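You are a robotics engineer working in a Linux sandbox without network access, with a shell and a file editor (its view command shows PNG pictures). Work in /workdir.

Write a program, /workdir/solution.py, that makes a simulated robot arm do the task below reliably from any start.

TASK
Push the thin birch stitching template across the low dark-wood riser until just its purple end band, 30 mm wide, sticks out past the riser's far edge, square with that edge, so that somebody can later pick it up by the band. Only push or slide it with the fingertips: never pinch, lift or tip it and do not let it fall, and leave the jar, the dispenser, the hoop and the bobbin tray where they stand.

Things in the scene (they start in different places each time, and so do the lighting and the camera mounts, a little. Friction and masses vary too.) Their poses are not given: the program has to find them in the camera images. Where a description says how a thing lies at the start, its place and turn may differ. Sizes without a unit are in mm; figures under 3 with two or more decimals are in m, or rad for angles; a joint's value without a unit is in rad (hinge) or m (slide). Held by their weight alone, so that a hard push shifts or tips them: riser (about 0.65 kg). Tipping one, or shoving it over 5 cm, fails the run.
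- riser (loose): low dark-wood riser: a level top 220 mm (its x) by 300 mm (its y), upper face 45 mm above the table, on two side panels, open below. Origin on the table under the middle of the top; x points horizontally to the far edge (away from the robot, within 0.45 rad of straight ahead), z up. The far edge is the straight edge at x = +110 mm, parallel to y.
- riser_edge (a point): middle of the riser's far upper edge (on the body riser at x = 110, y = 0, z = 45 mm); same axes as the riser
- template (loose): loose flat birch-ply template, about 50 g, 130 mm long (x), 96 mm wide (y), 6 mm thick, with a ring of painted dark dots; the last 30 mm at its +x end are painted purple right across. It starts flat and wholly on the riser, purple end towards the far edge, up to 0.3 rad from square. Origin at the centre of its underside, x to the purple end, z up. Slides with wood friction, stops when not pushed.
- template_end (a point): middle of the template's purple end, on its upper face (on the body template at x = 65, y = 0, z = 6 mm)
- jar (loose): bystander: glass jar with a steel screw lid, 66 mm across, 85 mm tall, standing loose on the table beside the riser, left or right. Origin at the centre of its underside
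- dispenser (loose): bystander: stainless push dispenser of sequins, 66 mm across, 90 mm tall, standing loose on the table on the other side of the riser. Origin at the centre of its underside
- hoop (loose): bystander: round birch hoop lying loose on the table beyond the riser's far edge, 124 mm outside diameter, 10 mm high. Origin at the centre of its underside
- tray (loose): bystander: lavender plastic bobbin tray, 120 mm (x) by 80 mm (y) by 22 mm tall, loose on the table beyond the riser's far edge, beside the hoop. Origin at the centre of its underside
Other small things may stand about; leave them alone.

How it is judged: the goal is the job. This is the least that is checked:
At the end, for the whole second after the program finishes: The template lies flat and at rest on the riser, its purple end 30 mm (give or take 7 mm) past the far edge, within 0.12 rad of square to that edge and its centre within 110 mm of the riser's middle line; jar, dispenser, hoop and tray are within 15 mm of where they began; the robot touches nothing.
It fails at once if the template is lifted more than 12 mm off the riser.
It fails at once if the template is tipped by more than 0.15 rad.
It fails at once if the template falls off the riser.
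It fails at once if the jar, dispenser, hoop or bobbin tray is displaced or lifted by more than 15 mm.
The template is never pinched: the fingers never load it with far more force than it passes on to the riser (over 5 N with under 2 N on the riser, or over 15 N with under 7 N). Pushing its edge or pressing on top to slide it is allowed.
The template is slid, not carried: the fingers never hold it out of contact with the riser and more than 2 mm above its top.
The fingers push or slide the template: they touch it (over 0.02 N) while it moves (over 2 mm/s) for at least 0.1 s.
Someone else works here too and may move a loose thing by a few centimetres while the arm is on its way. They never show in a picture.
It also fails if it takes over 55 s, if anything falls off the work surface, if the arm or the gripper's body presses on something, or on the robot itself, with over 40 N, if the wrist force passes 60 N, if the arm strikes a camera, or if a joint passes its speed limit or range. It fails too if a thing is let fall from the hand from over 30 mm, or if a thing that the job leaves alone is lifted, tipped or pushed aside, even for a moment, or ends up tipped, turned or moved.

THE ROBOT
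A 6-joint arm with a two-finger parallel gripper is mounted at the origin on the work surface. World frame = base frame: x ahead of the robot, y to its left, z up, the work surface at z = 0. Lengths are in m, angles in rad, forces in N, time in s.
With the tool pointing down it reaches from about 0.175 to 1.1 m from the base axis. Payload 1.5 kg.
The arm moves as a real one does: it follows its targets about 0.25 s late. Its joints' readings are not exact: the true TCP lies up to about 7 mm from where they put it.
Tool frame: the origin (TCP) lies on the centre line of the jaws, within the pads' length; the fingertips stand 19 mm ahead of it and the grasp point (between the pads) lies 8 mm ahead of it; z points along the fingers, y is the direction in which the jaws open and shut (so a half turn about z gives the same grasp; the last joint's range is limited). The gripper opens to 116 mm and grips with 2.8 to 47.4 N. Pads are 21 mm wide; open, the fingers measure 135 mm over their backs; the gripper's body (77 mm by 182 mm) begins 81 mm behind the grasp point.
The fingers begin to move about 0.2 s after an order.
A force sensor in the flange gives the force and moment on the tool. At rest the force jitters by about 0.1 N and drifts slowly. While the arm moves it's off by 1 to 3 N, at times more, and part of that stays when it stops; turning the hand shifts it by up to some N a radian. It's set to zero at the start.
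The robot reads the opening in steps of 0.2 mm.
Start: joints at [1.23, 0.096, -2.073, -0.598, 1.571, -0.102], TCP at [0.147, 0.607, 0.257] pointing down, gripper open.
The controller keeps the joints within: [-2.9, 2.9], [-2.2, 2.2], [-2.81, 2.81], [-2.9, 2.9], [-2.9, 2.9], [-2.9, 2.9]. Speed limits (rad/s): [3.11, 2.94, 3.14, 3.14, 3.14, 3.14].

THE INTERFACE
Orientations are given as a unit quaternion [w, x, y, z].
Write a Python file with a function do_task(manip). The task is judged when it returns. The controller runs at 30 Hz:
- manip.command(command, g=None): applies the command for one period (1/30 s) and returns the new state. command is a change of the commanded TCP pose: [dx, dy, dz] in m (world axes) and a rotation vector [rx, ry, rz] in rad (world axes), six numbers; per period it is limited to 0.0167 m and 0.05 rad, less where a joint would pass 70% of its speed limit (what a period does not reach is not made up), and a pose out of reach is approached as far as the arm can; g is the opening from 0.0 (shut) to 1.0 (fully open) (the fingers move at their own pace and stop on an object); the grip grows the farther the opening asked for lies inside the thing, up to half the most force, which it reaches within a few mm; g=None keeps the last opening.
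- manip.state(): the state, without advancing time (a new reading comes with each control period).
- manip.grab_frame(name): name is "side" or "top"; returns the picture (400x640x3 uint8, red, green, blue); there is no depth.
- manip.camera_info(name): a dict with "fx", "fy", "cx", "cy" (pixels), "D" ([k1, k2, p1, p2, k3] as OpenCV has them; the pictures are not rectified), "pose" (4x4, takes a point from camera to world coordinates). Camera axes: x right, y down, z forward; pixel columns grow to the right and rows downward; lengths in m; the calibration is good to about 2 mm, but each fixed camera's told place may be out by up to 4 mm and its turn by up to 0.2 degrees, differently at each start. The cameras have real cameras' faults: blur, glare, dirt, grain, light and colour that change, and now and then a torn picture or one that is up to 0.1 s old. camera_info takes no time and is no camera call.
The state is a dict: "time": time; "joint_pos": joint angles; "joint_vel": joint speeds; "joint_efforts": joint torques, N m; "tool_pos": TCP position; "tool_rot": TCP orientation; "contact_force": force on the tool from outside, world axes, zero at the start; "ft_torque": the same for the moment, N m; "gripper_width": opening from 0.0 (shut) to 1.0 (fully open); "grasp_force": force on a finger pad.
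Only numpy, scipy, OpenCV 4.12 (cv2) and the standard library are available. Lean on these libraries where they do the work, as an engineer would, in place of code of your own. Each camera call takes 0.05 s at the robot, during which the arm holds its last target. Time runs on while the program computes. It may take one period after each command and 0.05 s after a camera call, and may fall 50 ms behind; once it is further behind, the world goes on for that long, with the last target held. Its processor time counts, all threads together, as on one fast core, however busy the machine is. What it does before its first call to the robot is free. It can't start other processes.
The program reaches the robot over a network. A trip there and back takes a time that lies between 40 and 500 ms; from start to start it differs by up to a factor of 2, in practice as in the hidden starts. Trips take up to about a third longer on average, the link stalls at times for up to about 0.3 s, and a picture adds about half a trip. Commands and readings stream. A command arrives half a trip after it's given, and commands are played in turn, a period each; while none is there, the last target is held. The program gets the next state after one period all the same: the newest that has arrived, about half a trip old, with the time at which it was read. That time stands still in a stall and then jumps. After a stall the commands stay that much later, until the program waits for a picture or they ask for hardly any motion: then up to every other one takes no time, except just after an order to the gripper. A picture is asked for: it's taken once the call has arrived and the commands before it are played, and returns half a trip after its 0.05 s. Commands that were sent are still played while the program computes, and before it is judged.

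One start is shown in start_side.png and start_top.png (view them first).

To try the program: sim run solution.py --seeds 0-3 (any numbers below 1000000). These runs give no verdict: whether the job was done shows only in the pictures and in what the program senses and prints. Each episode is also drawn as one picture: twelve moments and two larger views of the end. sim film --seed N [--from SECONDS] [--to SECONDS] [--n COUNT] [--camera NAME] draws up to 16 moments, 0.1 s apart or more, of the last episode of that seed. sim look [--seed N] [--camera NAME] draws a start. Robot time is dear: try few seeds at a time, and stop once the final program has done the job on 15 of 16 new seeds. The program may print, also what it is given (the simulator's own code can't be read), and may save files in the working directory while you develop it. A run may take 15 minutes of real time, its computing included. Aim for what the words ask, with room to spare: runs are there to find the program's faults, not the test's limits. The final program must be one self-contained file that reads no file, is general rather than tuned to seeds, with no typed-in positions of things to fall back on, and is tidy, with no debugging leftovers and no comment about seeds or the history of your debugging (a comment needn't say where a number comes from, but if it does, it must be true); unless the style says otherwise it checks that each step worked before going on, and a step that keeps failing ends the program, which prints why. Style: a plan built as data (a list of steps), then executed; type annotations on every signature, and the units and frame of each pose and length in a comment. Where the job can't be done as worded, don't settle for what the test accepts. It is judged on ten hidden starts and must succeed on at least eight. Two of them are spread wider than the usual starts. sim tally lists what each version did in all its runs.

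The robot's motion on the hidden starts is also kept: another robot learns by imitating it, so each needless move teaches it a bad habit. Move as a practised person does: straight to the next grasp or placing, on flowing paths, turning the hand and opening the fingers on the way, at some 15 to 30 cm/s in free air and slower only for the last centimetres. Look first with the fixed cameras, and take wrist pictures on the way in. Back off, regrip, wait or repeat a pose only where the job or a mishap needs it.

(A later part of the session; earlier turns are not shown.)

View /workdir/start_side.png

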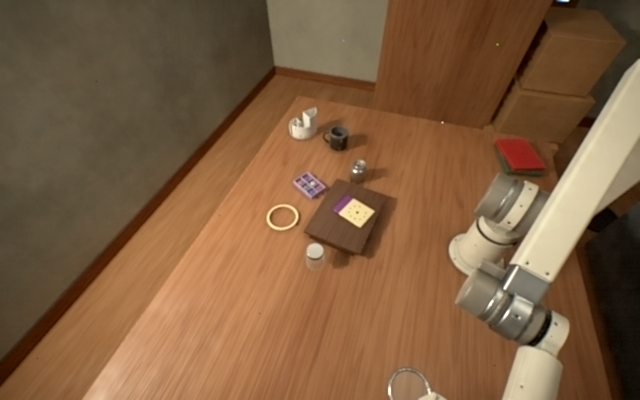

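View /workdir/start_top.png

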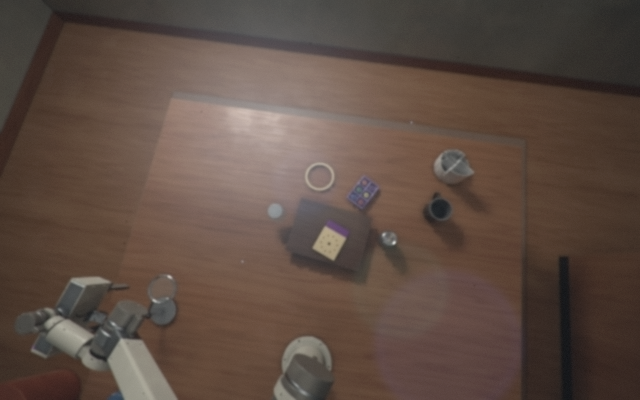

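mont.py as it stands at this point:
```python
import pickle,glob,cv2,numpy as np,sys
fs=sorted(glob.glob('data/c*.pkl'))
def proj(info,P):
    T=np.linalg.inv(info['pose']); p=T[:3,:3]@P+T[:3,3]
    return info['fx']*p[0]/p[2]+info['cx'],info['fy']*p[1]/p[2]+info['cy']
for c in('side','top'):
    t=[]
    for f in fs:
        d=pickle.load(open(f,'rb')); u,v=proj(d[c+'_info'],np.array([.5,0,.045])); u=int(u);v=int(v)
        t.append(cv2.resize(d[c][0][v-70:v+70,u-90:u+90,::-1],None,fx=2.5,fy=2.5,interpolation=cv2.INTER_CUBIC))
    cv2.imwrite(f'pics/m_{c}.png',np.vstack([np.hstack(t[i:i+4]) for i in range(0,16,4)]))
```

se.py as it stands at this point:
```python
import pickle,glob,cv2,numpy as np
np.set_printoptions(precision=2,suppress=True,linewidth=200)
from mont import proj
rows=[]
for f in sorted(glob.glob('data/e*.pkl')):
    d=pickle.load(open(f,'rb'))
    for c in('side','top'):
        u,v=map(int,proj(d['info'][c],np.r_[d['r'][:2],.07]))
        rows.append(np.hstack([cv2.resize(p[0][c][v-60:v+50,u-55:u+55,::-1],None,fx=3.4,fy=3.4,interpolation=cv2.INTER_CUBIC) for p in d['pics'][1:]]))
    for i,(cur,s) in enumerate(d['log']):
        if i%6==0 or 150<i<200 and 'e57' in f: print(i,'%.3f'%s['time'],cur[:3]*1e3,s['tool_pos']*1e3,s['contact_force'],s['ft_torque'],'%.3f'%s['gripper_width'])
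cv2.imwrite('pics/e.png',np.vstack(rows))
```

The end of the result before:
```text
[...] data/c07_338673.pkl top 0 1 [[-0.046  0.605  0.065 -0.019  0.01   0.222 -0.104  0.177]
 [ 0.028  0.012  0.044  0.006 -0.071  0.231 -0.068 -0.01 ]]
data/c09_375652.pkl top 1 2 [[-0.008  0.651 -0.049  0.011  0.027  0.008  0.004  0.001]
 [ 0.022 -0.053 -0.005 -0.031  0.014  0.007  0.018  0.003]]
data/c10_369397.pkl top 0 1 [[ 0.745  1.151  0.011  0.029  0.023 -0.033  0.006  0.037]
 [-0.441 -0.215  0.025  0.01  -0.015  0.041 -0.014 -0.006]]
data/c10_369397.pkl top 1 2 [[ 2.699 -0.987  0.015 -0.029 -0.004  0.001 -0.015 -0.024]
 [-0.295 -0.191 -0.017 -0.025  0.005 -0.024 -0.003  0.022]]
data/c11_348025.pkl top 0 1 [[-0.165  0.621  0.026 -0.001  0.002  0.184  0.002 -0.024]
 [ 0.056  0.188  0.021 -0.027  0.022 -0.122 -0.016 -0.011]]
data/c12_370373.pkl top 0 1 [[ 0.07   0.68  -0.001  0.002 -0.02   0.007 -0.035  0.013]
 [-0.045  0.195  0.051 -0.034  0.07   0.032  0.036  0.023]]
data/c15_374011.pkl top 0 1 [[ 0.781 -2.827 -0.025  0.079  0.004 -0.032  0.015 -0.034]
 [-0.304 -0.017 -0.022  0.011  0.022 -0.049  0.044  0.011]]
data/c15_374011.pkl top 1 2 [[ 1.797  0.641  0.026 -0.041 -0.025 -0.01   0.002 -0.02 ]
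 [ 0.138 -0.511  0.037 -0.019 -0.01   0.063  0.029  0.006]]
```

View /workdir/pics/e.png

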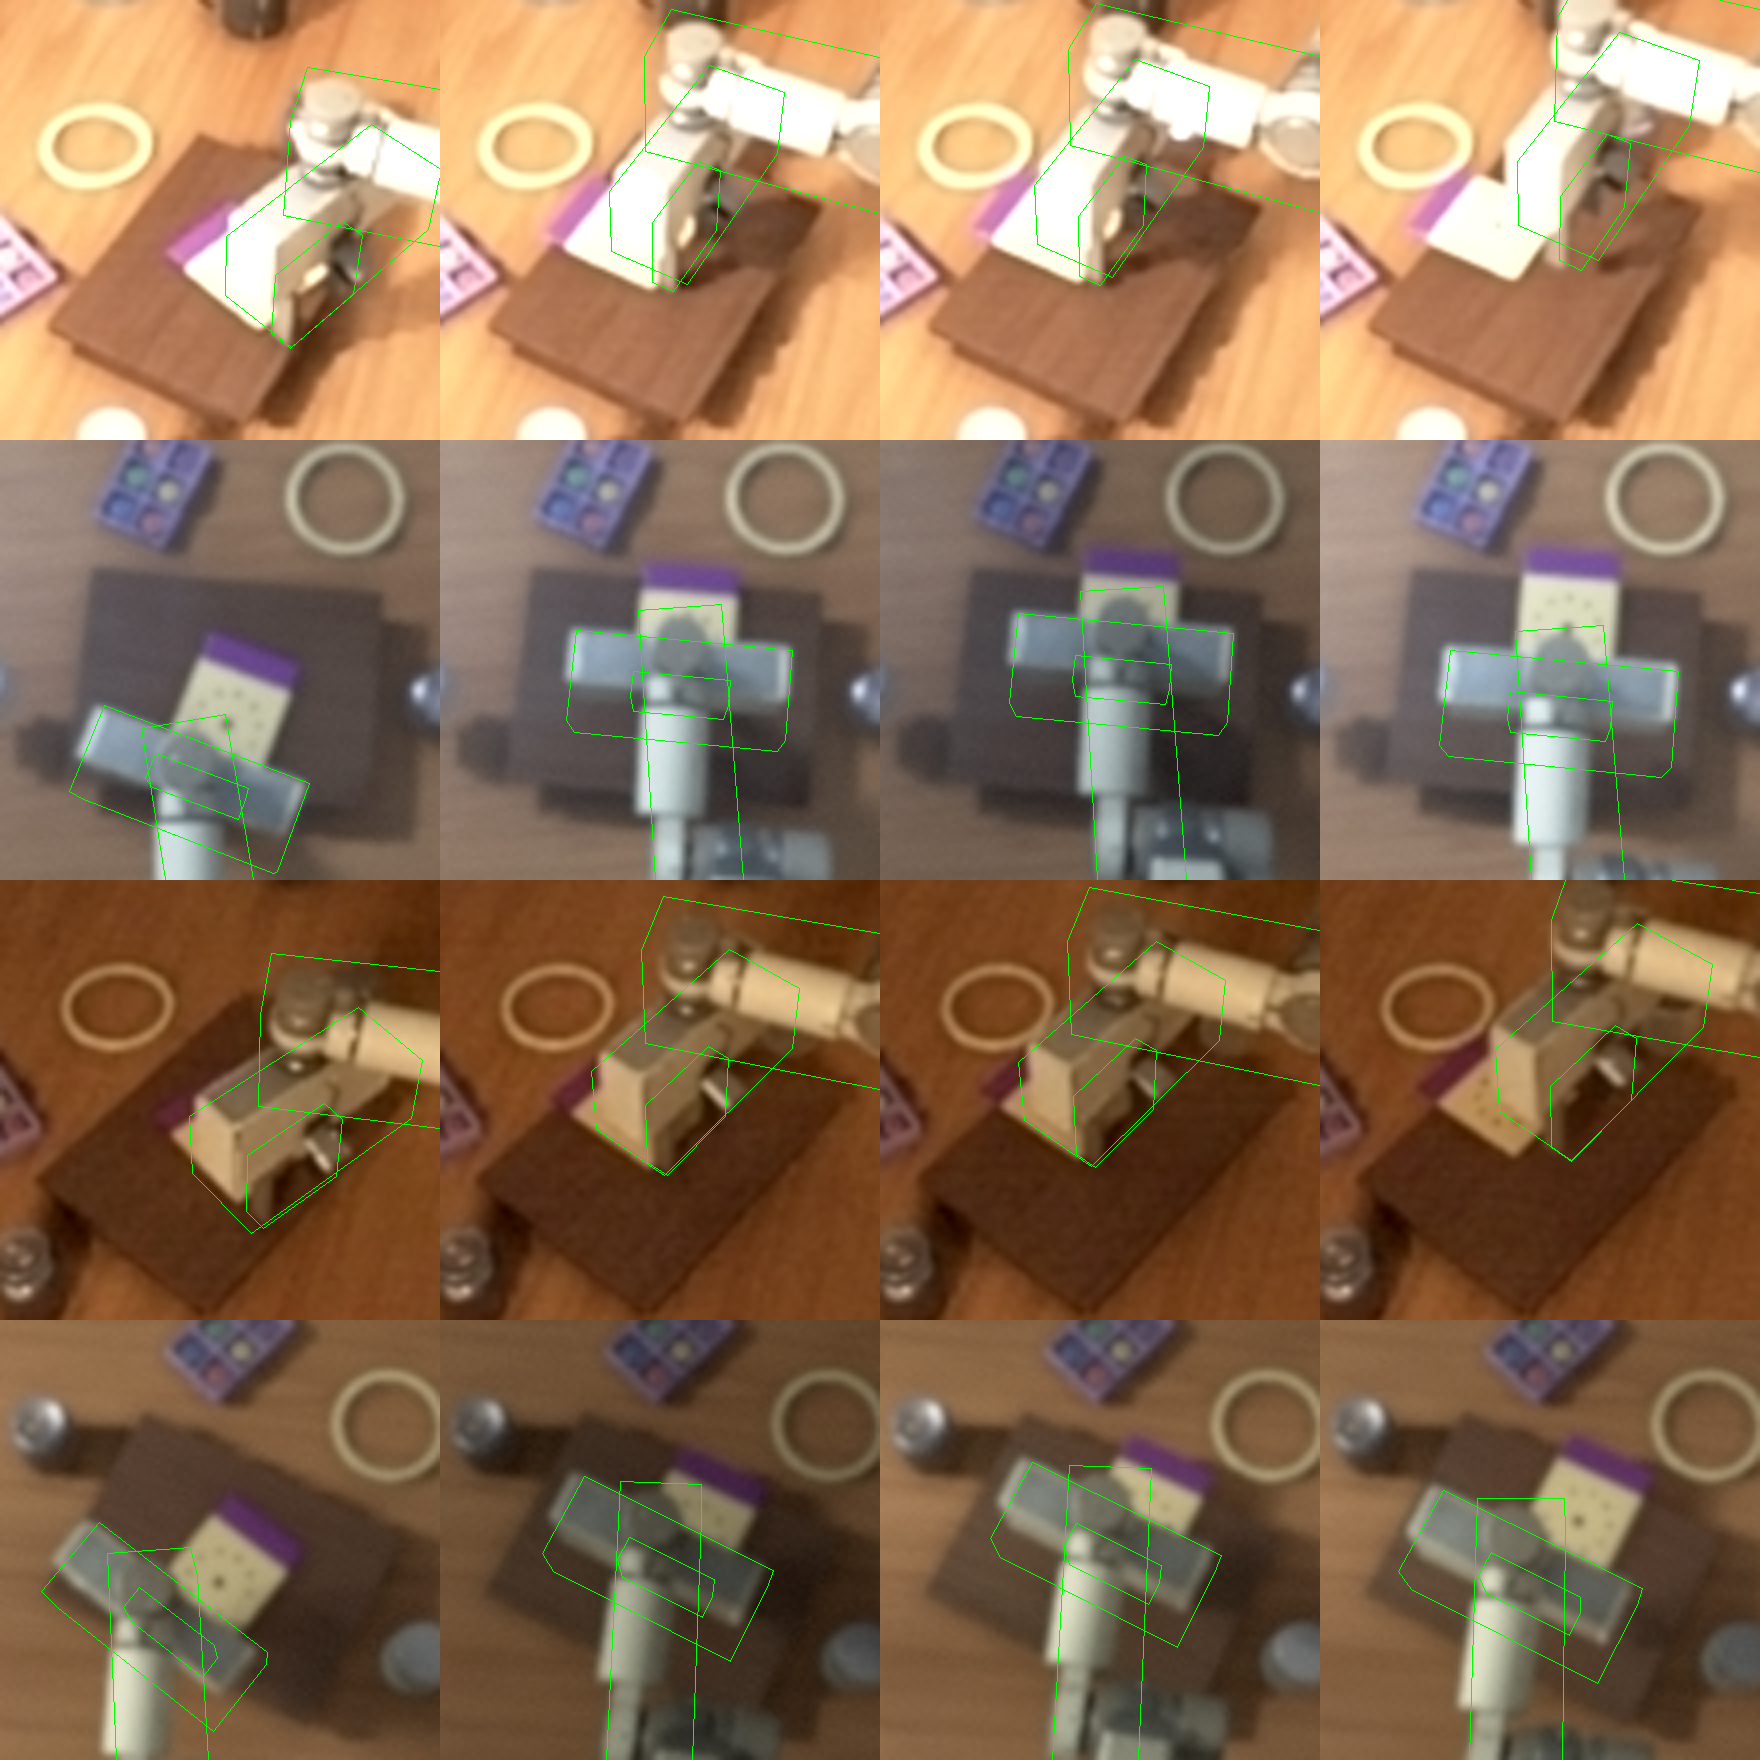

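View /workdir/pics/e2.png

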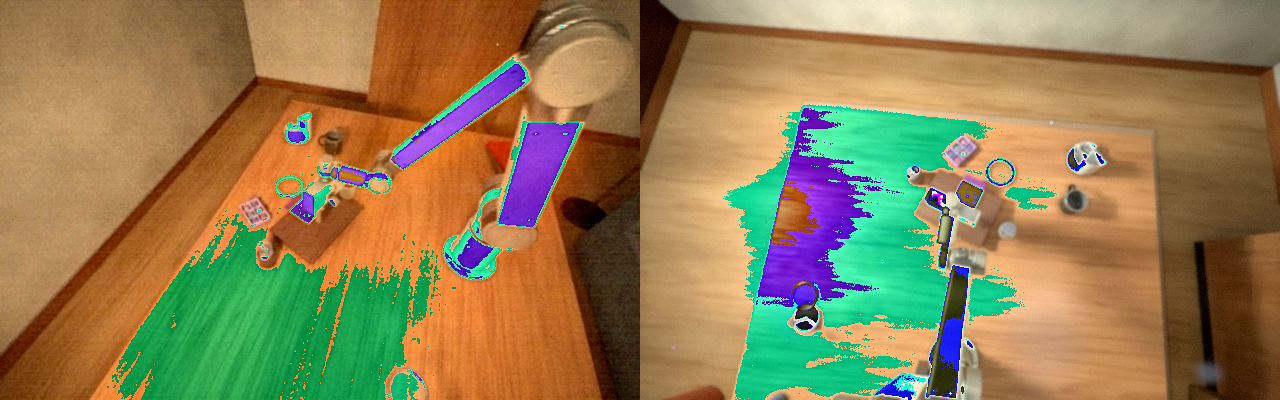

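```bash
cd /workdir; cat > solution.py <<'E'
"""Push the stitching template until its purple band sticks out past the riser's far edge.

The two fingertips, held apart just above the riser, push the template's rear edge and steer
it square. The cameras give the poses; a light touch gives the riser's height; a look shortly
before the goal removes the offset between the arm's readings and the cameras.

Conventions: lengths in m, angles in rad, forces in N, times in s.
A flat pose is [x, y, yaw]. A hand pose is [x, y, z, yaw] of the TCP, the tool pointing down
and yaw the heading of the tool's x axis. Both are in the world frame unless noted.
"""
from __future__ import annotations

from collections.abc import Callable
from dataclasses import dataclass
from itertools import product
from typing import Any

import cv2
import numpy as np
from scipy.interpolate import BPoly
from scipy.ndimage import gaussian_filter1d
from scipy.optimize import least_squares

Array = np.ndarray

# The things (m, each in its own frame).
RISER_HALF = np.array([0.110, 0.150])     # half size of the top, x and y
RISER_TOP = 0.045                         # upper face above the table
TEMPLATE_HALF = np.array([0.065, 0.048])  # half size, x and y
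TEMPLATE_THICKNESS = 0.006
TEMPLATE_TOP = RISER_TOP + TEMPLATE_THICKNESS  # upper face above the table
BAND = 0.030                              # width of the purple band, along x

# The goal for the template's centre (riser frame) and what counts as reaching it.
GOAL_X = RISER_HALF[0] + BAND - TEMPLATE_HALF[0]  # m
X_TOLERANCE = 0.0035                      # m
Y_LIMIT = 0.110                           # m
YAW_TOLERANCE = 0.05                      # rad

# The hand (m, from the TCP; x along the hand's heading, z up).
TIP_DROP = 0.019                          # fingertips below the TCP
TIP_HALF = 0.0105                         # half width of a fingertip, along x
FINGER_Y = 0.036                          # middle of each fingertip, at OPENING
OPENING = 0.54                            # share of the full opening
FINGERS_BOX = ((-0.012, 0.012), (-0.045, 0.045), (-TIP_DROP, 0.07))  # x, y, z ranges
BODY_BOX = ((-0.050, 0.026), (-0.095, 0.095), (0.07, 0.165))
WRIST_BOX = ((-0.400, 0.022), (-0.028, 0.028), (0.15, 0.25))  # x points away from the base

# The motion.
PERIOD = 1 / 30                           # s
FLY_SPEED = 0.28                          # m/s, in free air
PUSH_SPEED = 0.10                         # m/s, sliding the template
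FINISH_SPEED = 0.04                       # m/s, over the last centimetre
TOUCH_SPEED = 0.006                       # m/s; the arm is stiff and reacts late
HOVER = 0.018                             # m, fingertips above the riser before setting down
HEIGHT_DOUBT = 0.0075                     # m, how far the TCP's reading may be out
SKIM = 0.0015                             # m, fingertips above the riser while pushing
STANDOFF = 0.013                          # m, fingertips to the template when setting down
FOOTHOLD = 0.008                          # m, least riser under a fingertip for a touch
LOOK_SHORT = 0.012                        # m before the goal at which the push is gauged
PIVOT = 0.045                             # m ahead of the centre: the point that does not skid
TURN_RADIUS = 0.12                        # m, tightest turn asked of the template
TOUCH_FORCE = 3.5                         # N, rise that means contact
PUSH_FORCE_LIMIT = 8.0                    # N, change that stops a push
FLY_FORCE_LIMIT = 20.0                    # N, change that stops a move in free air

ATTEMPTS = 4
LAST_ATTEMPT_TIME = 36.0                  # s; a later attempt might not end in time


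class StepFailed(Exception):
    """A step did not have its intended result; the message says why."""


# ---------------------------------------------------------------- flat geometry

def rotation(yaw: float) -> Array:
    """2x2 matrix of a turn by yaw (rad)."""
    return np.array([[np.cos(yaw), -np.sin(yaw)], [np.sin(yaw), np.cos(yaw)]])


def place(pose: Array, points: Array) -> Array:
    """Points [..., xy] (m) in the frame of a flat pose -> the same in its parent frame."""
    return np.asarray(points) @ rotation(pose[2]).T + pose[:2]


def compose(base: Array, pose: Array) -> Array:
    """A flat pose in the frame of base -> the same in base's parent frame."""
    return np.r_[place(base, pose[:2]), base[2] + pose[2]]


def relative(base: Array, pose: Array) -> Array:
    """A flat pose in base's parent frame -> the same in the frame of base."""
    return np.r_[(pose[:2] - base[:2]) @ rotation(base[2]), pose[2] - base[2]]


def near(a: Array, b: Array, distance: float, angle: float) -> bool:
    """Whether two flat poses agree within a distance (m) and an angle (rad)."""
    return bool(np.linalg.norm(a[:2] - b[:2]) <= distance and abs(a[2] - b[2]) <= angle)


def grid(half: Array, step: float) -> Array:
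    """Points [i, j, xy] (m), step (m) apart, out to half = [x, y] (m) around the origin."""
    axes = [np.arange(-n, n + 1) * step for n in np.round(np.asarray(half) / step)]
    return np.stack(np.meshgrid(*axes, indexing="ij"), axis=-1)


# ---------------------------------------------------------------- vision

class View:
    """One picture with its calibration and the part of it that the hand hides."""

    def __init__(self, image: Array, info: dict[str, Any], shift: Array, hand: Array) -> None:
        """shift: correction [x, y] of the camera's place (m, world); hand: measured hand pose."""
        self.info = info
        self.axes = np.asarray(info["pose"])[:3, :3]                  # camera -> world
        self.eye = np.asarray(info["pose"])[:3, 3] + np.r_[shift, 0]  # m, world
        self.image = image.astype(np.float32)
        clear = np.ones(image.shape[:2], np.uint8)
        for box, yaw in ((FINGERS_BOX, hand[3]), (BODY_BOX, hand[3]),
                         (WRIST_BOX, np.arctan2(hand[1], hand[0]))):
            corners = np.array(list(product(*box)))
            pixels = self.project(place(np.r_[hand[:2], yaw], corners[:, :2]),
                                  corners[:, 2] + hand[2])
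            cv2.fillConvexPoly(clear, cv2.convexHull(np.round(pixels).astype(np.int32)), 0)
        self.clear = clear.astype(np.float32)

    def project(self, xy: Array, z: Array | float) -> Array:
        """Pixels [..., uv] of the points xy [..., 2] at height z (m, world)."""
        points = np.concatenate([xy, np.broadcast_to(z, xy.shape[:-1])[..., None]], axis=-1)
        rays = (points - self.eye) @ self.axes
        x, y = rays[..., 0] / rays[..., 2], rays[..., 1] / rays[..., 2]
        if np.any(self.info["D"]):
            k1, k2, p1, p2, k3 = self.info["D"]
            r2 = x * x + y * y
            radial = 1 + r2 * (k1 + r2 * (k2 + r2 * k3))
            x, y = (x * radial + 2 * p1 * x * y + p2 * (r2 + 2 * x * x),
                    y * radial + 2 * p2 * x * y + p1 * (r2 + 2 * y * y))
        return np.stack([self.info["fx"] * x + self.info["cx"],
                         self.info["fy"] * y + self.info["cy"]], axis=-1).astype(np.float32)

    def sample(self, xy: Array, z: Array | float) -> tuple[Array, Array]:
        """Colour and visibility (0 or 1) of the points xy [i, j, 2] at height z (m, world)."""
        pixels = self.project(xy, z)
        colour = cv2.remap(self.image, pixels, None, cv2.INTER_CUBIC,
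                           borderMode=cv2.BORDER_REPLICATE)
        return colour.clip(0, 255), cv2.remap(self.clear, pixels, None, cv2.INTER_NEAREST)


@dataclass(frozen=True)
class Outline:
    """Short probes across a thing's edges, in the thing's frame."""
    points: Array   # [n, xy], m
    normals: Array  # [n, xy], pointing outwards
    edges: Array    # [n], name of the edge that each probe lies on
    width: float    # m along the edge that a probe averages over

    @staticmethod
    def of(edges: list[tuple[str, tuple[float, float], tuple[float, float]]],
           width: float) -> Outline:
        """edges: (name, start, end) (m), anticlockwise; the very corners are left out."""
        points, normals, names = [], [], []
        for name, start, end in edges:
            length = np.linalg.norm(np.subtract(end, start))
            along = np.subtract(end, start) / length
            margin = 0.006 + width / 2
            for s in np.linspace(margin, length - margin, round((length - 0.012) / width)):
                points.append(start + s * along)
                normals.append([along[1], -along[0]])
                names.append(name)
        return Outline(np.array(points), np.array(normals), np.array(names), width)

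    def facing(self, view: View, pose: Array) -> Array:
        """Per probe, the slope at which the camera sees the side face (under 0: hidden)."""
        to_eye = view.eye[:2] - place(pose, self.points)
        return (to_eye * (self.normals @ rotation(pose[2]).T)).sum(axis=1) / view.eye[2]

    def gradients(self, view: View, pose: Array, z: Array, offsets: Array) -> tuple[Array, Array]:
        """Outward colour gradient [n, offset, rgb] at heights z [n] and offsets (m) from each
        edge, and whether each probe is in plain view."""
        along = self.normals[:, ::-1] * [-1, 1]
        spread = np.linspace(-0.4, 0.4, 5) * self.width
        points = (self.points[:, None, None] + along[:, None, None] * spread[:, None, None]
                  + self.normals[:, None, None] * offsets[:, None])
        colour, clear = view.sample(place(pose, points.reshape(-1, len(offsets), 2)),
                                    np.repeat(z, len(spread))[:, None])
        profiles = colour.reshape(*points.shape[:3], 3).mean(axis=1)
        return (gaussian_filter1d(profiles, 1.5, axis=1, order=1),
                clear.reshape(len(z), -1).mean(axis=1) > 0.9)


def template_outline() -> Outline:
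    """The birch part's four edges and the three outer edges of the purple band."""
    (x, y), joint = TEMPLATE_HALF, TEMPLATE_HALF[0] - BAND  # m, template frame
    return Outline.of([("side", (-x, -y), (joint, -y)), ("joint", (joint, -y), (joint, y)),
                       ("side", (joint, y), (-x, y)), ("rear", (-x, y), (-x, -y)),
                       ("purple", (joint, -y), (x, -y)), ("purple", (x, -y), (x, y)),
                       ("purple", (x, y), (joint, y))], width=0.010)


def riser_outline() -> Outline:
    """The four edges of the riser's top."""
    x, y = RISER_HALF  # m, riser frame
    return Outline.of([("far", (x, -y), (x, y)), ("side", (x, y), (-x, y)),
                       ("near", (-x, y), (-x, -y)), ("side", (-x, -y), (x, -y))], width=0.024)


TEMPLATE_OUTLINE = template_outline()
RISER_OUTLINE = riser_outline()
OFFSETS = np.arange(-14, 15) * 0.001  # m across an edge, where a probe samples


def strongest(response: Array, window: float) -> tuple[Array, Array]:
    """Per row of response [n, OFFSETS], the peak's offset (m) within window (m) and its height."""
    inside = np.flatnonzero(np.abs(OFFSETS) <= window + 1e-9)
    peak, rows = inside[response[:, inside].argmax(axis=1)], np.arange(len(response))
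    before, top, after = (response[rows, peak + k] for k in (-1, 0, 1))
    fraction = np.clip(0.5 * (before - after) / np.minimum(before - 2 * top + after, -1e-9), -1, 1)
    return OFFSETS[peak] + fraction * 0.001, top * ((top >= before) & (top >= after))


def template_edges(view: View, pose: Array, window: float) -> tuple[Array, Array]:
    """Offsets (m) of the seen edges from the template's outline at pose, and their weights."""
    outline = TEMPLATE_OUTLINE
    purple = outline.edges == "purple"
    face_shows = (outline.facing(view, pose) > 0) & (outline.edges != "joint")
    slope, clear = outline.gradients(view, pose, TEMPLATE_TOP - face_shows * TEMPLATE_THICKNESS / 2,
                                     OFFSETS)
    green, blue = slope[..., 1], slope[..., 2]
    offsets, strength = strongest(np.where(purple[:, None], green - blue, -green), window)
    weights = np.zeros(len(offsets))
    for group, trust in ((clear & ~purple, 1.0), (clear & purple, 0.4)):  # colour edges are soft
        if group.any():
            weights[group] = trust * (strength[group] > 0.35 * np.percentile(strength[group], 75))
    return offsets, weights


def riser_edges(view: View, pose: Array, window: float) -> tuple[Array, Array]:
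    """Offsets (m) of the seen edges from the riser's outline at pose, and their weights."""
    outline = RISER_OUTLINE
    slope, clear = outline.gradients(view, pose, np.full(len(outline.points), RISER_TOP), OFFSETS)
    offsets, strength = strongest(np.linalg.norm(slope, axis=2), window)
    weights = clear * np.clip(strength / (np.percentile(strength, 75) + 1e-6), 0, 1)
    return offsets, weights * np.where(outline.facing(view, pose) > 0.25, 0.4, 1.0)


def fit_outline(views: list[View], pose: Array, outline: Outline, bright: Array,
                measure: Callable[[View, Array, float], tuple[Array, Array]]) -> tuple[Array, Array]:
    """Refine a flat pose against the edges in all views; also gives the names of the edges of
    the probes that agree with it. Blur swells a bright patch, so the probes marked in bright
    share a free outward offset in each view."""
    lever = 0.1  # m, scales the turn to a length
    (x, y), (nx, ny) = outline.points.T, outline.normals.T
    model = np.hstack([np.tile(np.c_[nx, ny, (x * ny - y * nx) / lever], (len(views), 1)),
                       np.kron(np.eye(len(views)), bright[:, None])])
    prior = 0.4 * np.eye(model.shape[1])
    swell = np.r_[np.zeros(3), np.full(len(views), 0.0015)]  # m, expected solution
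    for window in (0.008, 0.006, 0.005):  # m
        offsets, weights = np.hstack([measure(view, pose, window) for view in views])
        matrix = np.vstack([weights[:, None] * model, prior])
        target = np.r_[weights * offsets, prior @ swell] * 1000  # mm
        change = least_squares(lambda p: matrix @ p - target, swell * 1000, lambda p: matrix.copy(),
                               loss="cauchy").x / 1000
        pose = compose(pose, change[:3] / [1, 1, lever])
    agree = (weights > 0.2) & (np.abs(offsets - model @ change) < 0.003)
    return pose, np.tile(outline.edges, len(views))[agree]


def correlation(image: Array, clear: Array, pattern: Array) -> Array:
    """Normalised correlation with a 0-to-1 pattern, over the visible pixels only."""
    pattern = pattern.astype(np.float32)
    image = (image - image.mean()) * clear

    def window_sum(values: Array) -> Array:
        return cv2.boxFilter(values, -1, pattern.shape, normalize=False)

    count = window_sum(clear) + 1
    image_sum, pattern_sum = window_sum(image), cv2.filter2D(clear, -1, pattern)
    covariance = cv2.filter2D(image, -1, pattern) - image_sum * pattern_sum / count
    image_spread = (window_sum(image * image) - image_sum ** 2 / count).clip(0) + 0.002 * count
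    pattern_spread = (pattern_sum - pattern_sum ** 2 / count).clip(0) + 5
    return (covariance / np.sqrt(image_spread * pattern_spread)).clip(0)


def spot_template(view: View, around: Array, half: Array, turn: float) -> Array:
    """Rough flat pose of the template within half = [x, y] (m, world) and turn (rad) of around."""
    step = 0.005  # m
    points = grid(half, step) + around[:2]
    colour, clear = view.sample(points, TEMPLATE_TOP)
    red, green, blue = cv2.split(np.log(colour + 15))
    purple = blue + 0.3 * red - 1.3 * green
    best_score, best = 0.1, None
    for yaw in around[2] + np.arange(-turn, turn + 1e-6, 0.125):
        local = grid(np.array([0.085, 0.085]), step) @ rotation(yaw)  # m, template frame
        body = np.clip((TEMPLATE_HALF - np.abs(local)) / step + 0.5, 0, 1).prod(axis=-1)
        band = body * np.clip((local[..., 0] - TEMPLATE_HALF[0] + BAND) / step + 0.5, 0, 1)
        score = correlation(green, clear, body - band) * correlation(purple, clear, band)
        index = np.unravel_index(score.argmax(), score.shape)
        if score[index] > best_score:
            best_score, best = score[index], np.r_[points[index], yaw]
    if best is None:
        raise StepFailed("the template is not to be seen")
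    return best


def spot_riser(views: list[View], around: Array, half: Array, turn: float) -> Array:
    """Rough flat pose of the riser within half = [x, y] (m, its frame) and turn (rad) of around."""
    step = 0.003  # m
    nx, ny = np.round(RISER_HALF / step).astype(int)
    local = grid(RISER_HALF + half, step)
    wide = grid(np.full(2, np.linalg.norm(RISER_HALF + half)), step)
    planes = []
    for view in views:
        colour, clear = view.sample(wide + around[:2], RISER_TOP)
        planes.append((np.log(colour + 15), cv2.erode(clear, np.ones((5, 5), np.uint8))))
    best_score, best = -1.0, around
    for yaw in around[2] + np.arange(-turn, turn + 1e-6, 0.03):
        cells = (local @ rotation(yaw).T / step + len(wide) // 2)[..., ::-1].astype(np.float32)
        score = np.zeros((len(local) - 2 * nx, local.shape[1] - 2 * ny))
        for plane in planes:
            colour, clear = (cv2.remap(layer, cells, None, cv2.INTER_LINEAR) for layer in plane)
            far, close = edge_evidence(colour, clear, 2 * ny)
            left, right = edge_evidence(cv2.transpose(colour), clear.T, 2 * nx)
            score += (far[2 * nx:, ny:-ny] + close[:-2 * nx, ny:-ny]
                      + left.T[nx:-nx, 2 * ny:] + right.T[nx:-nx, :-2 * ny])
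        i, j = np.unravel_index(score.argmax(), score.shape)
        if score[i, j] > best_score:
            best_score = score[i, j]
            best = np.r_[place(np.r_[around[:2], yaw], local[i + nx, j + ny]), yaw]
    return best


def edge_evidence(colour: Array, clear: Array, length: int) -> tuple[Array, Array]:
    """Evidence for an edge along a row, length cells long, with the dark wood on its low side
    and on its high side. It saturates, so that a faint true edge holds its own against the
    strong edge of a shadow."""
    slope = cv2.Sobel(cv2.blur(colour, (7, 1)), cv2.CV_32F, 0, 1, scale=1 / 8)
    size = cv2.sqrt(cv2.transform(slope * slope, np.ones((1, 3), np.float32)))
    evidence = size / (size + 0.06) * clear + 0.2 * (1 - clear)
    lean = 0.15 * np.sign(slope[..., 0])
    return (cv2.blur(evidence * (0.85 + lean), (length, 1)),
            cv2.blur(evidence * (0.85 - lean), (length, 1)))


def fit_template(views: list[View], guess: Array) -> Array:
    """The template's flat pose, refined from a guess."""
    pose, agree = fit_outline(views, guess, TEMPLATE_OUTLINE, TEMPLATE_OUTLINE.edges != "purple",
                              template_edges)
    if len(agree) < 10 or np.sum(agree == "joint") < 2:
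        raise StepFailed("the template's edges are not clear")
    return pose


def fit_riser(views: list[View], guess: Array) -> Array:
    """The riser's flat pose, refined from a guess."""
    pose, agree = fit_outline(views, guess, RISER_OUTLINE, np.zeros(len(RISER_OUTLINE.edges)),
                              riser_edges)
    if len(agree) < 12 or np.sum(agree == "far") < 3:
        raise StepFailed("the riser's edges are not clear")
    return pose


# ---------------------------------------------------------------- the arm

def curve(*controls: Array) -> Array:
    """Hand poses along the Bezier curve with the given control poses."""
    return BPoly(np.array(controls)[:, None, :], [0, 1])(np.linspace(0, 1, 60))


class Arm:
    """Streams hand poses to the robot and keeps track of the commanded one."""

    def __init__(self, manip: Any) -> None:
        self.manip = manip
        self.target = self.measured()  # commanded hand pose

    def measured(self) -> Array:
        """The hand pose that the joints' readings give."""
        state = self.manip.state()
        _, qx, qy, _ = state["tool_rot"]
        return np.r_[state["tool_pos"], np.arctan2(2 * qx * qy, qx * qx - qy * qy)]

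    def force(self) -> Array:
        """Force on the tool (N, world axes), with the sensor's drift."""
        return np.array(self.manip.state()["contact_force"])

    def time(self) -> float:
        """Time (s) of the newest reading."""
        return self.manip.state()["time"]

    def command(self, pose: Array) -> None:
        """Command a hand pose for one period."""
        change = pose - self.target
        self.manip.command(np.r_[change[:3], 0, 0, change[3]], OPENING)
        self.target = pose.copy()

    def hold(self, duration: float) -> None:
        """Keep the target for a duration (s) while the arm catches up."""
        for _ in range(round(duration / PERIOD)):
            self.command(self.target)

    def follow(self, path: Array, speed: float, force_limit: float = FLY_FORCE_LIMIT) -> None:
        """Run through hand poses at up to speed (m/s), easing in and out; stop if the force
        changes by more than force_limit (N)."""
        path = np.vstack([self.target, path])
        strides = np.linalg.norm(np.diff(path, axis=0) * [1, 1, 1, 0.15], axis=1)  # m; 0.15 m/rad
        distance = np.r_[0, np.cumsum(strides + 1e-9)]
        ramp = np.clip(2 * np.sqrt(distance[-1]), 0.1, 0.55)  # s
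        duration = max(distance[-1] / speed, ramp) + ramp     # s
        times = np.arange(PERIOD / 2, duration, PERIOD)
        pace = np.sin(np.minimum(np.minimum(times, duration - times) / ramp, 1) * np.pi / 2) ** 2
        baseline = self.force()
        for s in np.cumsum(pace) / pace.sum() * distance[-1]:
            self.command(np.array([np.interp(s, distance, axis) for axis in path.T]))
            if np.linalg.norm(self.force() - baseline) > force_limit:
                raise StepFailed("the hand met something in its way")

    def arc_to(self, goal: Array, height: float) -> None:
        """Fly to a hand pose, rising towards the TCP height (m) and coming down from it."""
        above = [np.r_[pose[:2], max(pose[2], height), pose[3]] for pose in (self.target, goal)]
        self.follow(curve(self.target, *above, goal), FLY_SPEED)

    def touch(self, expected: float) -> float:
        """Lower the fingertips onto a surface expected at a TCP height (m) and lift them just
        clear again; gives the TCP height (m) that was read in contact."""
        self.follow(np.r_[self.target[:2], expected + HEIGHT_DOUBT, self.target[3]], PUSH_SPEED)
        readings = [self.force()[2]]  # N
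        last_time = self.time()
        while self.measured()[2] > expected - HEIGHT_DOUBT - 0.001:
            fresh, last_time = self.time() > last_time, self.time()  # stand still in a stall
            self.command(self.target - [0, 0, fresh * TOUCH_SPEED * PERIOD, 0])
            baseline = float(np.median(readings[-15:]))
            readings.append(self.force()[2])
            if readings[-1] - baseline > TOUCH_FORCE:
                height = self.measured()[2]
                if self.release(height + SKIM, baseline) > 1.5 * TOUCH_FORCE:
                    return height
        raise StepFailed("the fingertips found nothing to touch")

    def release(self, height: float, baseline: float) -> float:
        """Rise to a TCP height (m) until the upward force is back near baseline (N); gives
        its greatest excess (N) on the way."""
        peak, start = 0.0, self.time()
        while self.time() < start + 2.0:
            self.command(np.r_[self.target[:2], height, self.target[3]])
            load = self.force()[2] - baseline
            peak = max(peak, load)
            if load < TOUCH_FORCE and self.time() > start + 0.25:
                return peak
        raise StepFailed("the fingertips stay pressed down")


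# ---------------------------------------------------------------- the job

class Job:
    """What is known about the scene, and the actions that the plan is made of."""

    def __init__(self, manip: Any) -> None:
        self.manip = manip
        self.arm = Arm(manip)
        self.shifts = {"side": np.zeros(2), "top": np.zeros(2)}  # m, world; aligns the cameras
        self.riser: Array | None = None     # flat pose
        self.template: Array | None = None  # flat pose, seen or predicted
        self.floor: float | None = None     # m, TCP height read with the fingertips on the riser
        self.offset: Array | None = None    # [x, y] m, world: commanded minus seen fingertips
        self.riser_touch_failed = False
        self.done = False

    # What the steps need to know.

    def lie(self) -> Array:
        """The template's flat pose in the riser frame."""
        return relative(self.riser, self.template)

    def level(self) -> float:
        """TCP height (m) with the fingertips on the riser, felt or else nominal."""
        return RISER_TOP + TIP_DROP if self.floor is None else self.floor

    def hand_at(self, template: Array, x: float, height: float) -> Array:
        """Hand pose over x (m, template frame) of a template's flat pose, the fingertips a
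        height (m) above the riser."""
        xy = place(template, np.array([x, 0])) + (0 if self.offset is None else self.offset)
        return np.r_[xy, self.level() + height, template[2]]

    def behind(self, height: float, direction: int = 1) -> Array:
        """Hand pose for starting a push along (+1) or against (-1) the template's x, the
        fingertips a height (m) above the riser."""
        return self.hand_at(self.template, -direction * (TEMPLATE_HALF[0] + TIP_HALF + STANDOFF),
                            height)

    def lacks_run(self) -> bool:
        """Whether the way to the goal is too short to square and gauge the template on."""
        x, _, yaw = self.lie()
        least = 0.001 if self.offset is not None else LOOK_SHORT + 0.008  # m
        return GOAL_X - x < max(least, TURN_RADIUS * (abs(yaw) - 0.8 * YAW_TOLERANCE))

    def must_touch_template(self) -> bool:
        """Whether the height is still unknown and cannot be felt on the riser."""
        fronts = np.array([[-TEMPLATE_HALF[0] - STANDOFF, y] for y in (-FINGER_Y, FINGER_Y)])
        foothold = place(self.lie(), fronts)[:, 0].max() + RISER_HALF[0]  # m
        return self.floor is None and (foothold < FOOTHOLD or self.riser_touch_failed
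                                       or self.lacks_run())

    def needs_gauging(self) -> bool:
        """Whether the push should stop for a look before the goal."""
        return self.offset is None or GOAL_X - self.lie()[0] > 2 * LOOK_SHORT

    def report(self) -> str:
        """How the template lies, in words."""
        x, y, yaw = self.lie()
        overhang = x + TEMPLATE_HALF[0] * np.cos(yaw) - RISER_HALF[0]  # m
        return (f"the purple end is {overhang * 1000:.1f} mm past the far edge, "
                f"{yaw:+.3f} rad from square, {y * 1000:+.0f} mm off the middle line")

    # Looking.

    def view(self, name: str) -> View:
        """A new picture from a camera."""
        image = self.manip.grab_frame(name)
        return View(image, self.manip.camera_info(name), self.shifts[name], self.arm.measured())

    def retake(self, look: Callable[[], None]) -> None:
        """Look, with new pictures if the first ones are of no use."""
        for tries_left in (2, 1, 0):
            try:
                return look()
            except StepFailed:
                if not tries_left:
                    raise

    def find_scene(self) -> None:
        """Search the table within reach; the template, seen by both cameras, aligns them."""
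        views = {name: self.view(name) for name in self.shifts}
        guess = spot_template(views["top"], np.array([0.6, 0, 0]), np.array([0.45, 0.6]), 1.0)
        seen = {name: fit_template([view], spot_template(view, guess, np.full(2, 0.12), 0.125))
                for name, view in views.items()}
        if not near(*seen.values(), 0.02, 0.06):
            raise StepFailed("the cameras disagree about the template")
        template = np.mean(list(seen.values()), axis=0)
        shifts = {name: (template - pose)[:2] for name, pose in seen.items()}
        for name, view in views.items():
            view.eye[:2] += shifts[name]
        both = list(views.values())
        self.riser = fit_riser(both, spot_riser(both, template, np.array([0.07, 0.11]), 0.45))
        self.template, self.shifts = template, shifts

    def track_template(self, top: View) -> Array:
        """The template's flat pose in the top view, sought around where it should be."""
        return fit_template([top], spot_template(top, self.template, np.full(2, 0.2), 0.5))

    def track_riser(self, views: list[View]) -> Array:
        """Rough flat pose of the riser, sought around where it was."""
        return spot_riser(views, self.riser, np.full(2, 0.06), 0.24)

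    def track_scene(self) -> None:
        """Measure the riser anew with both cameras, and the template from above."""
        views = [self.view("side"), self.view("top")]
        self.riser = fit_riser(views, self.track_riser(views))
        self.template = self.track_template(views[1])

    def glance(self) -> None:
        """Measure the template from above; the side camera helps only if the riser has moved."""
        top = self.view("top")
        self.template = self.track_template(top)
        if not near(self.track_riser([top]), self.riser, 0.010, 0.05):
            views = [self.view("side"), top]
            self.riser = fit_riser(views, self.track_riser(views))

    # Moving.

    def hop_to(self, goal: Array) -> None:
        """Fly to a hand pose near the template, on an arc that clears it."""
        span = np.linalg.norm(goal[:2] - self.arm.target[:2])  # m
        self.arm.arc_to(goal, self.level() + HOVER + min(0.2 * span, 0.04))

    def stroke(self, goal_x: float, direction: int, speed: float) -> None:
        """Push the template along (+1) or against (-1) its x at speed (m/s) until its centre is
        at goal_x (m, riser frame), steering it square. Its leading part rolls on like a
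        trailer's axle while the pushed end swings out, which loads both fingertips evenly."""
        x, y, yaw = self.lie()
        run = direction * (goal_x - x)  # m
        if run <= 0:
            return
        yaws = np.linspace(yaw, yaw - np.clip(yaw, -run / TURN_RADIUS, run / TURN_RADIUS), 40)
        headings = direction * np.c_[np.cos(yaws), np.sin(yaws)]
        rolled = np.cumsum(headings, axis=0) - headings[0]
        swung = PIVOT * (headings[0] - headings)  # m, riser frame
        centres = [x, y] + swung + rolled * (goal_x - x - swung[-1, 0]) / rolled[-1, 0]
        poses = [compose(self.riser, lie) for lie in np.c_[centres, yaws]]
        path = np.array([self.hand_at(pose, -direction * (TEMPLATE_HALF[0] + TIP_HALF), SKIM)
                         for pose in poses])
        path[:, 3] += self.arm.target[3] - path[0, 3]
        self.arm.follow(path, speed, PUSH_FORCE_LIMIT)
        self.template = poses[-1]

    def back_off(self, direction: int = 1) -> None:
        """Leave the edge that was pushed along (+1) or against (-1) the hand's heading."""
        start = self.arm.target
        back = -direction * np.array([np.cos(start[3]), np.sin(start[3]), 0, 0])
        up = np.array([0, 0, 1, 0])
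        self.arm.follow(curve(start, start + 0.025 * back + 0.005 * up,
                              start + 0.06 * back + 0.06 * up), FLY_SPEED, np.inf)

    # The steps.

    def survey(self) -> None:
        """Find the riser and the template, and see whether the job is done."""
        self.retake(self.find_scene if self.riser is None else self.track_scene)
        x, y, yaw = self.lie()
        if abs(x) > RISER_HALF[0] or abs(y) > RISER_HALF[1]:
            raise StepFailed("the template is not on the riser")
        self.done = (abs(x - GOAL_X) <= X_TOLERANCE and abs(y) <= Y_LIMIT
                     and abs(yaw) <= YAW_TOLERANCE)

    def reach(self) -> None:
        """Fly to just above the place behind the template, staying high over other things."""
        goal = self.behind(HOVER)
        corner = np.r_[goal[:2], max(self.arm.target[2], goal[2]), goal[3]]
        self.arm.follow(curve(self.arm.target, corner, goal), FLY_SPEED)

    def recheck(self) -> None:
        """Look again, since someone may have moved something, and follow the template."""
        self.retake(self.glance)
        if np.linalg.norm(self.arm.measured()[:3] - self.arm.target[:3]) > 0.03:
            raise StepFailed("the arm did not get to the template")
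        goal = self.behind(HOVER)
        if not near(goal[[0, 1, 3]], self.arm.target[[0, 1, 3]], 0.003, 0.03):
            self.arm.follow(goal, FLY_SPEED)

    def touch_template(self) -> None:
        """Feel the height on the template's rear part."""
        self.hop_to(self.hand_at(self.template, 0.025 - TEMPLATE_HALF[0], HOVER + 0.003))
        self.floor = self.arm.touch(self.level() + TEMPLATE_THICKNESS) - TEMPLATE_THICKNESS
        if not self.lacks_run():
            self.hop_to(self.behind(HOVER))

    def make_room(self) -> None:
        """Push the template back by its purple end, and return behind it."""
        self.hop_to(self.behind(HOVER, -1))
        self.arm.follow(self.behind(SKIM, -1), PUSH_SPEED, PUSH_FORCE_LIMIT)
        self.stroke(min(self.lie()[0], GOAL_X) - 0.035, -1, PUSH_SPEED)
        self.back_off(-1)
        self.reach()
        self.recheck()

    def set_down(self) -> None:
        """Bring the fingertips to just above the riser, feeling for it the first time."""
        if self.floor is None:
            self.riser_touch_failed = True  # until the push has shown otherwise
            self.floor = self.arm.touch(self.level())
        else:
            self.arm.follow(self.behind(SKIM), PUSH_SPEED, PUSH_FORCE_LIMIT)

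    def push_and_gauge(self) -> None:
        """Push to just short of the goal and see where the fingertips have put the template."""
        try:
            self.stroke(GOAL_X - LOOK_SHORT, 1, PUSH_SPEED)
            expected = self.template
            self.arm.hold(0.3)
            self.retake(self.glance)
            if not near(self.template, expected, 0.018, 0.1):
                raise StepFailed("the template did not follow the fingertips")
        except StepFailed:
            self.floor = None
            raise
        self.offset = self.arm.target[:2] - place(self.template,
                                                  np.array([-TEMPLATE_HALF[0] - TIP_HALF, 0]))

    def push_home(self) -> None:
        """Push the rest of the way."""
        self.stroke(GOAL_X, 1, FINISH_SPEED)
        self.arm.hold(0.2)

    def verify(self) -> None:
        """Check the result with the hand out of the way."""
        self.survey()
        if not self.done:
            raise StepFailed(self.report())

    def recover(self) -> None:
        """Get the fingertips clear after a step has failed."""
        if self.arm.target[2] < self.level() + 2 * HOVER:
            self.arm.follow(self.arm.target + [0, 0, 0.06, 0], FLY_SPEED, np.inf)
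            self.arm.hold(0.3)


@dataclass(frozen=True)
class Step:
    """An action that raises StepFailed if it does not work, and when it is needed."""
    name: str
    action: Callable[[Job], None]
    when: Callable[[Job], bool] | None = None


PLAN = [
    Step("find the riser and the template", Job.survey),
    Step("reach behind the template", Job.reach),
    Step("look again from close by", Job.recheck),
    Step("feel the height on the template", Job.touch_template, when=Job.must_touch_template),
    Step("push the template back for room", Job.make_room, when=Job.lacks_run),
    Step("set the fingertips down", Job.set_down),
    Step("push most of the way and gauge", Job.push_and_gauge, when=Job.needs_gauging),
    Step("push the rest of the way", Job.push_home),
    Step("withdraw", Job.back_off),
    Step("check the result", Job.verify),
]


def execute(plan: list[Step], job: Job) -> None:
    """Run the steps in turn until the job is done; a failure names its step."""
    for step in plan:
        if not job.done and (step.when is None or step.when(job)):
            try:
                step.action(job)
            except StepFailed as failure:
                raise StepFailed(f"'{step.name}' failed: {failure}") from failure


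def do_task(manip: Any) -> None:
    """Carry out the plan, starting over from a fresh look if a step fails."""
    cv2.setNumThreads(1)
    job = Job(manip)
    for attempt in range(1, ATTEMPTS + 1):
        try:
            execute(PLAN, job)
        except StepFailed as failure:
            print(f"Attempt {attempt}: {failure}")
            job.recover()
            if attempt == ATTEMPTS or job.arm.time() > LAST_ATTEMPT_TIME:
                print(f"Giving up, the job is not done: {failure}")
                return
        else:
            print(f"Done: {job.report()}.")
            return
E
cat > off.py <<'E'
import pickle,glob,time,numpy as np,solution as S
np.set_printoptions(precision=1,suppress=True,linewidth=200)
class M:
    def __init__(s,info): s.info=info
    def state(s): return s.st
    def grab_frame(s,c): return s.fr[c]
    def camera_info(s,c): return s.info[c]
for f in sorted(glob.glob('data/c*.pkl')):
    d=pickle.load(open(f,'rb')); m=M({c:d[c+'_info'] for c in('side','top')}); m.st=d['state']; o=[]
    for k in range(3):
        m.fr={c:d[c][k] for c in m.info}; j=S.Job(m); t=time.time(); j.find_scene(); o.append(j.lie()*1e3)
    t1=time.time(); r=j.riser; j.glance()
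    print(f[5:8],*o,'glance',j.lie()*1e3,r is j.riser,'%.2f %.2f'%(t1-t,time.time()-t1))
for f in sorted(glob.glob('data/e*.pkl')):
    d=pickle.load(open(f,'rb')); m=M(d['info'])
    for k,(m.fr,m.st) in enumerate(d['pics']):
        if k==0: j=S.Job(m); j.find_scene(); print(j.lie()*1e3); continue
        r=j.riser; j.glance(); a=j.lie()*1e3; same=r is j.riser; j.track_scene(); h=j.arm.measured()
        print(k,a,same,j.lie()*1e3,'hand in tpl',S.relative(j.template,h[[0,1,3]])*1e3); j.riser=r
E
OMP_NUM_THREADS=1 python3 off.py
```

```text
c00 [  -2.4   16.5 -267.8] [  -2.2   15.5 -262.9] [  -2.6   17.1 -264.6] glance [  -2.6   17.1 -260.1] True 0.49 0.09
c01 [-13.1  -6.8 -50.9] [-12.8  -6.9 -51.6] [-13.2  -6.8 -50.9] glance [-13.2  -6.8 -52.8] True 0.49 0.10
c02 [ -21.4   -3.2 -207. ] [ -21.6   -3.1 -205.2] [ -21.6   -3.4 -204. ] glance [ -21.6   -3.4 -201.7] True 0.49 0.08
c03 [  5.3  29.3 134.1] [  5.2  29.2 137.3] [  5.2  28.5 135.6] glance [  5.2  28.5 133.7] True 0.73 0.14
c04 [  -2.1   -8.4 -192.4] [  -2.1   -8.7 -191.4] [  -2.2   -8.3 -196.8] glance [  -2.2   -8.3 -201.3] True 0.51 0.08
c05 [ -22.4   -8.  -270.9] [ -22.7   -7.9 -272.5] [ -22.4   -8.3 -270.8] glance [ -22.4   -8.3 -275.7] True 0.49 0.09
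c06 [  9.    8.6 -95.8] [   9.1    9.2 -107.1] [   9.2    8.9 -101.7] glance [   9.2    8.9 -100.3] True 0.46 0.08
c07 [-13.5  26.2 193.8] [-13.6  26.2 196.3] [-13.6  26.6 196.6] glance [-13.6  26.6 194.8] True 0.67 0.11
c08 [ -19.4   31.5 -225.1] [ -19.6   31.1 -220.6] [ -20.4   30.7 -226.4] glance [ -20.4   30.6 -227.1] False 0.59 0.17
c09 [ -5.4 -24.  206.7] [ -5.4 -25.2 209.2] [ -5.4 -24.3 208. ] glance [ -5.4 -24.3 205.2] True 0.49 0.09
c10 [  5.9  -8.1 -70.9] [  5.8  -7.7 -75.8] [  5.6  -8.  -75.9] glance [  5.6  -8.1 -77.1] True 0.46 0.08
c11 [  1.3  27.2 250.8] [  1.1  27.  250.2] [  0.9  27.9 255.8] glance [  0.9  27.9 253.6] True 0.50 0.09
c12 [ -2.3   2.4 127.5] [ -2.4   2.4 127.6] [ -2.4   2.5 127. ] glance [ -2.4   2.5 127.2] True 0.46 0.08
c13 [ -4.6 -24.9 -95. ] [ -4.9 -25.2 -96.9] [ -4.9 -24.9 -95.4] glance [ -4.9 -24.9 -94. ] True 0.58 0.10
c14 [  9.2 -24.8 -48.3] [  9.5 -24.6 -44. ] [  9.1 -24.7 -43. ] glance [  9.1 -24.6 -47.4] True 0.60 0.12
c15 [ -22.4   31.3 -305.1] [ -22.4   32.7 -302.5] [ -22.3   31.4 -304.6] glance [ -22.3   31.3 -304.9] False 0.60 0.16
[ -22.4   -8.  -270.9]
1 [ -22.5   -7.9 -273.1] True [ -21.7   -7.6 -274.9] hand in tpl [-86.1   0.8   4.2]
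2 [ -21.3   -7.7 -272.2] True [ -21.8   -7.5 -275.3] hand in tpl [-88.5  -0.4   2.2]
3 [ 61.8 -14.2   6.8] True [ 60.4 -13.9   5.2] hand in tpl [-77.7  -0.8  -4.7]
4 [ 77.1 -14.5  11. ] True [ 75.5 -14.3   6.8] hand in tpl [-77.8  -0.3  -8.1]
5 [ 78.1 -14.5   5.8] True [ 76.4 -15.    1. ] hand in tpl [-121.6   -2.2   -4.3]
[  -2.1   -8.4 -192.4]
1 [  -1.9   -8.6 -190.5] True [  -1.9   -8.6 -196.1] hand in tpl [-87.4   1.   -0.5]
2 [  -0.8   -7.9 -197.4] True [  -2.    -8.1 -202.9] hand in tpl [-88.8  -0.8   4.6]
3 [ 58.9 -11.3   4. ] True [ 58.9 -10.   15.4] hand in tpl [-74.9  -1.9  -6.5]
4 [ 74.4 -11.4   5. ] True [ 73.2 -10.8   5.5] hand in tpl [-75.4  -2.   -5.2]
5 [ 74.4 -11.2   8.4] True [ 72.2 -12.    0.5] hand in tpl [-119.4   -1.5   -9.8]
```

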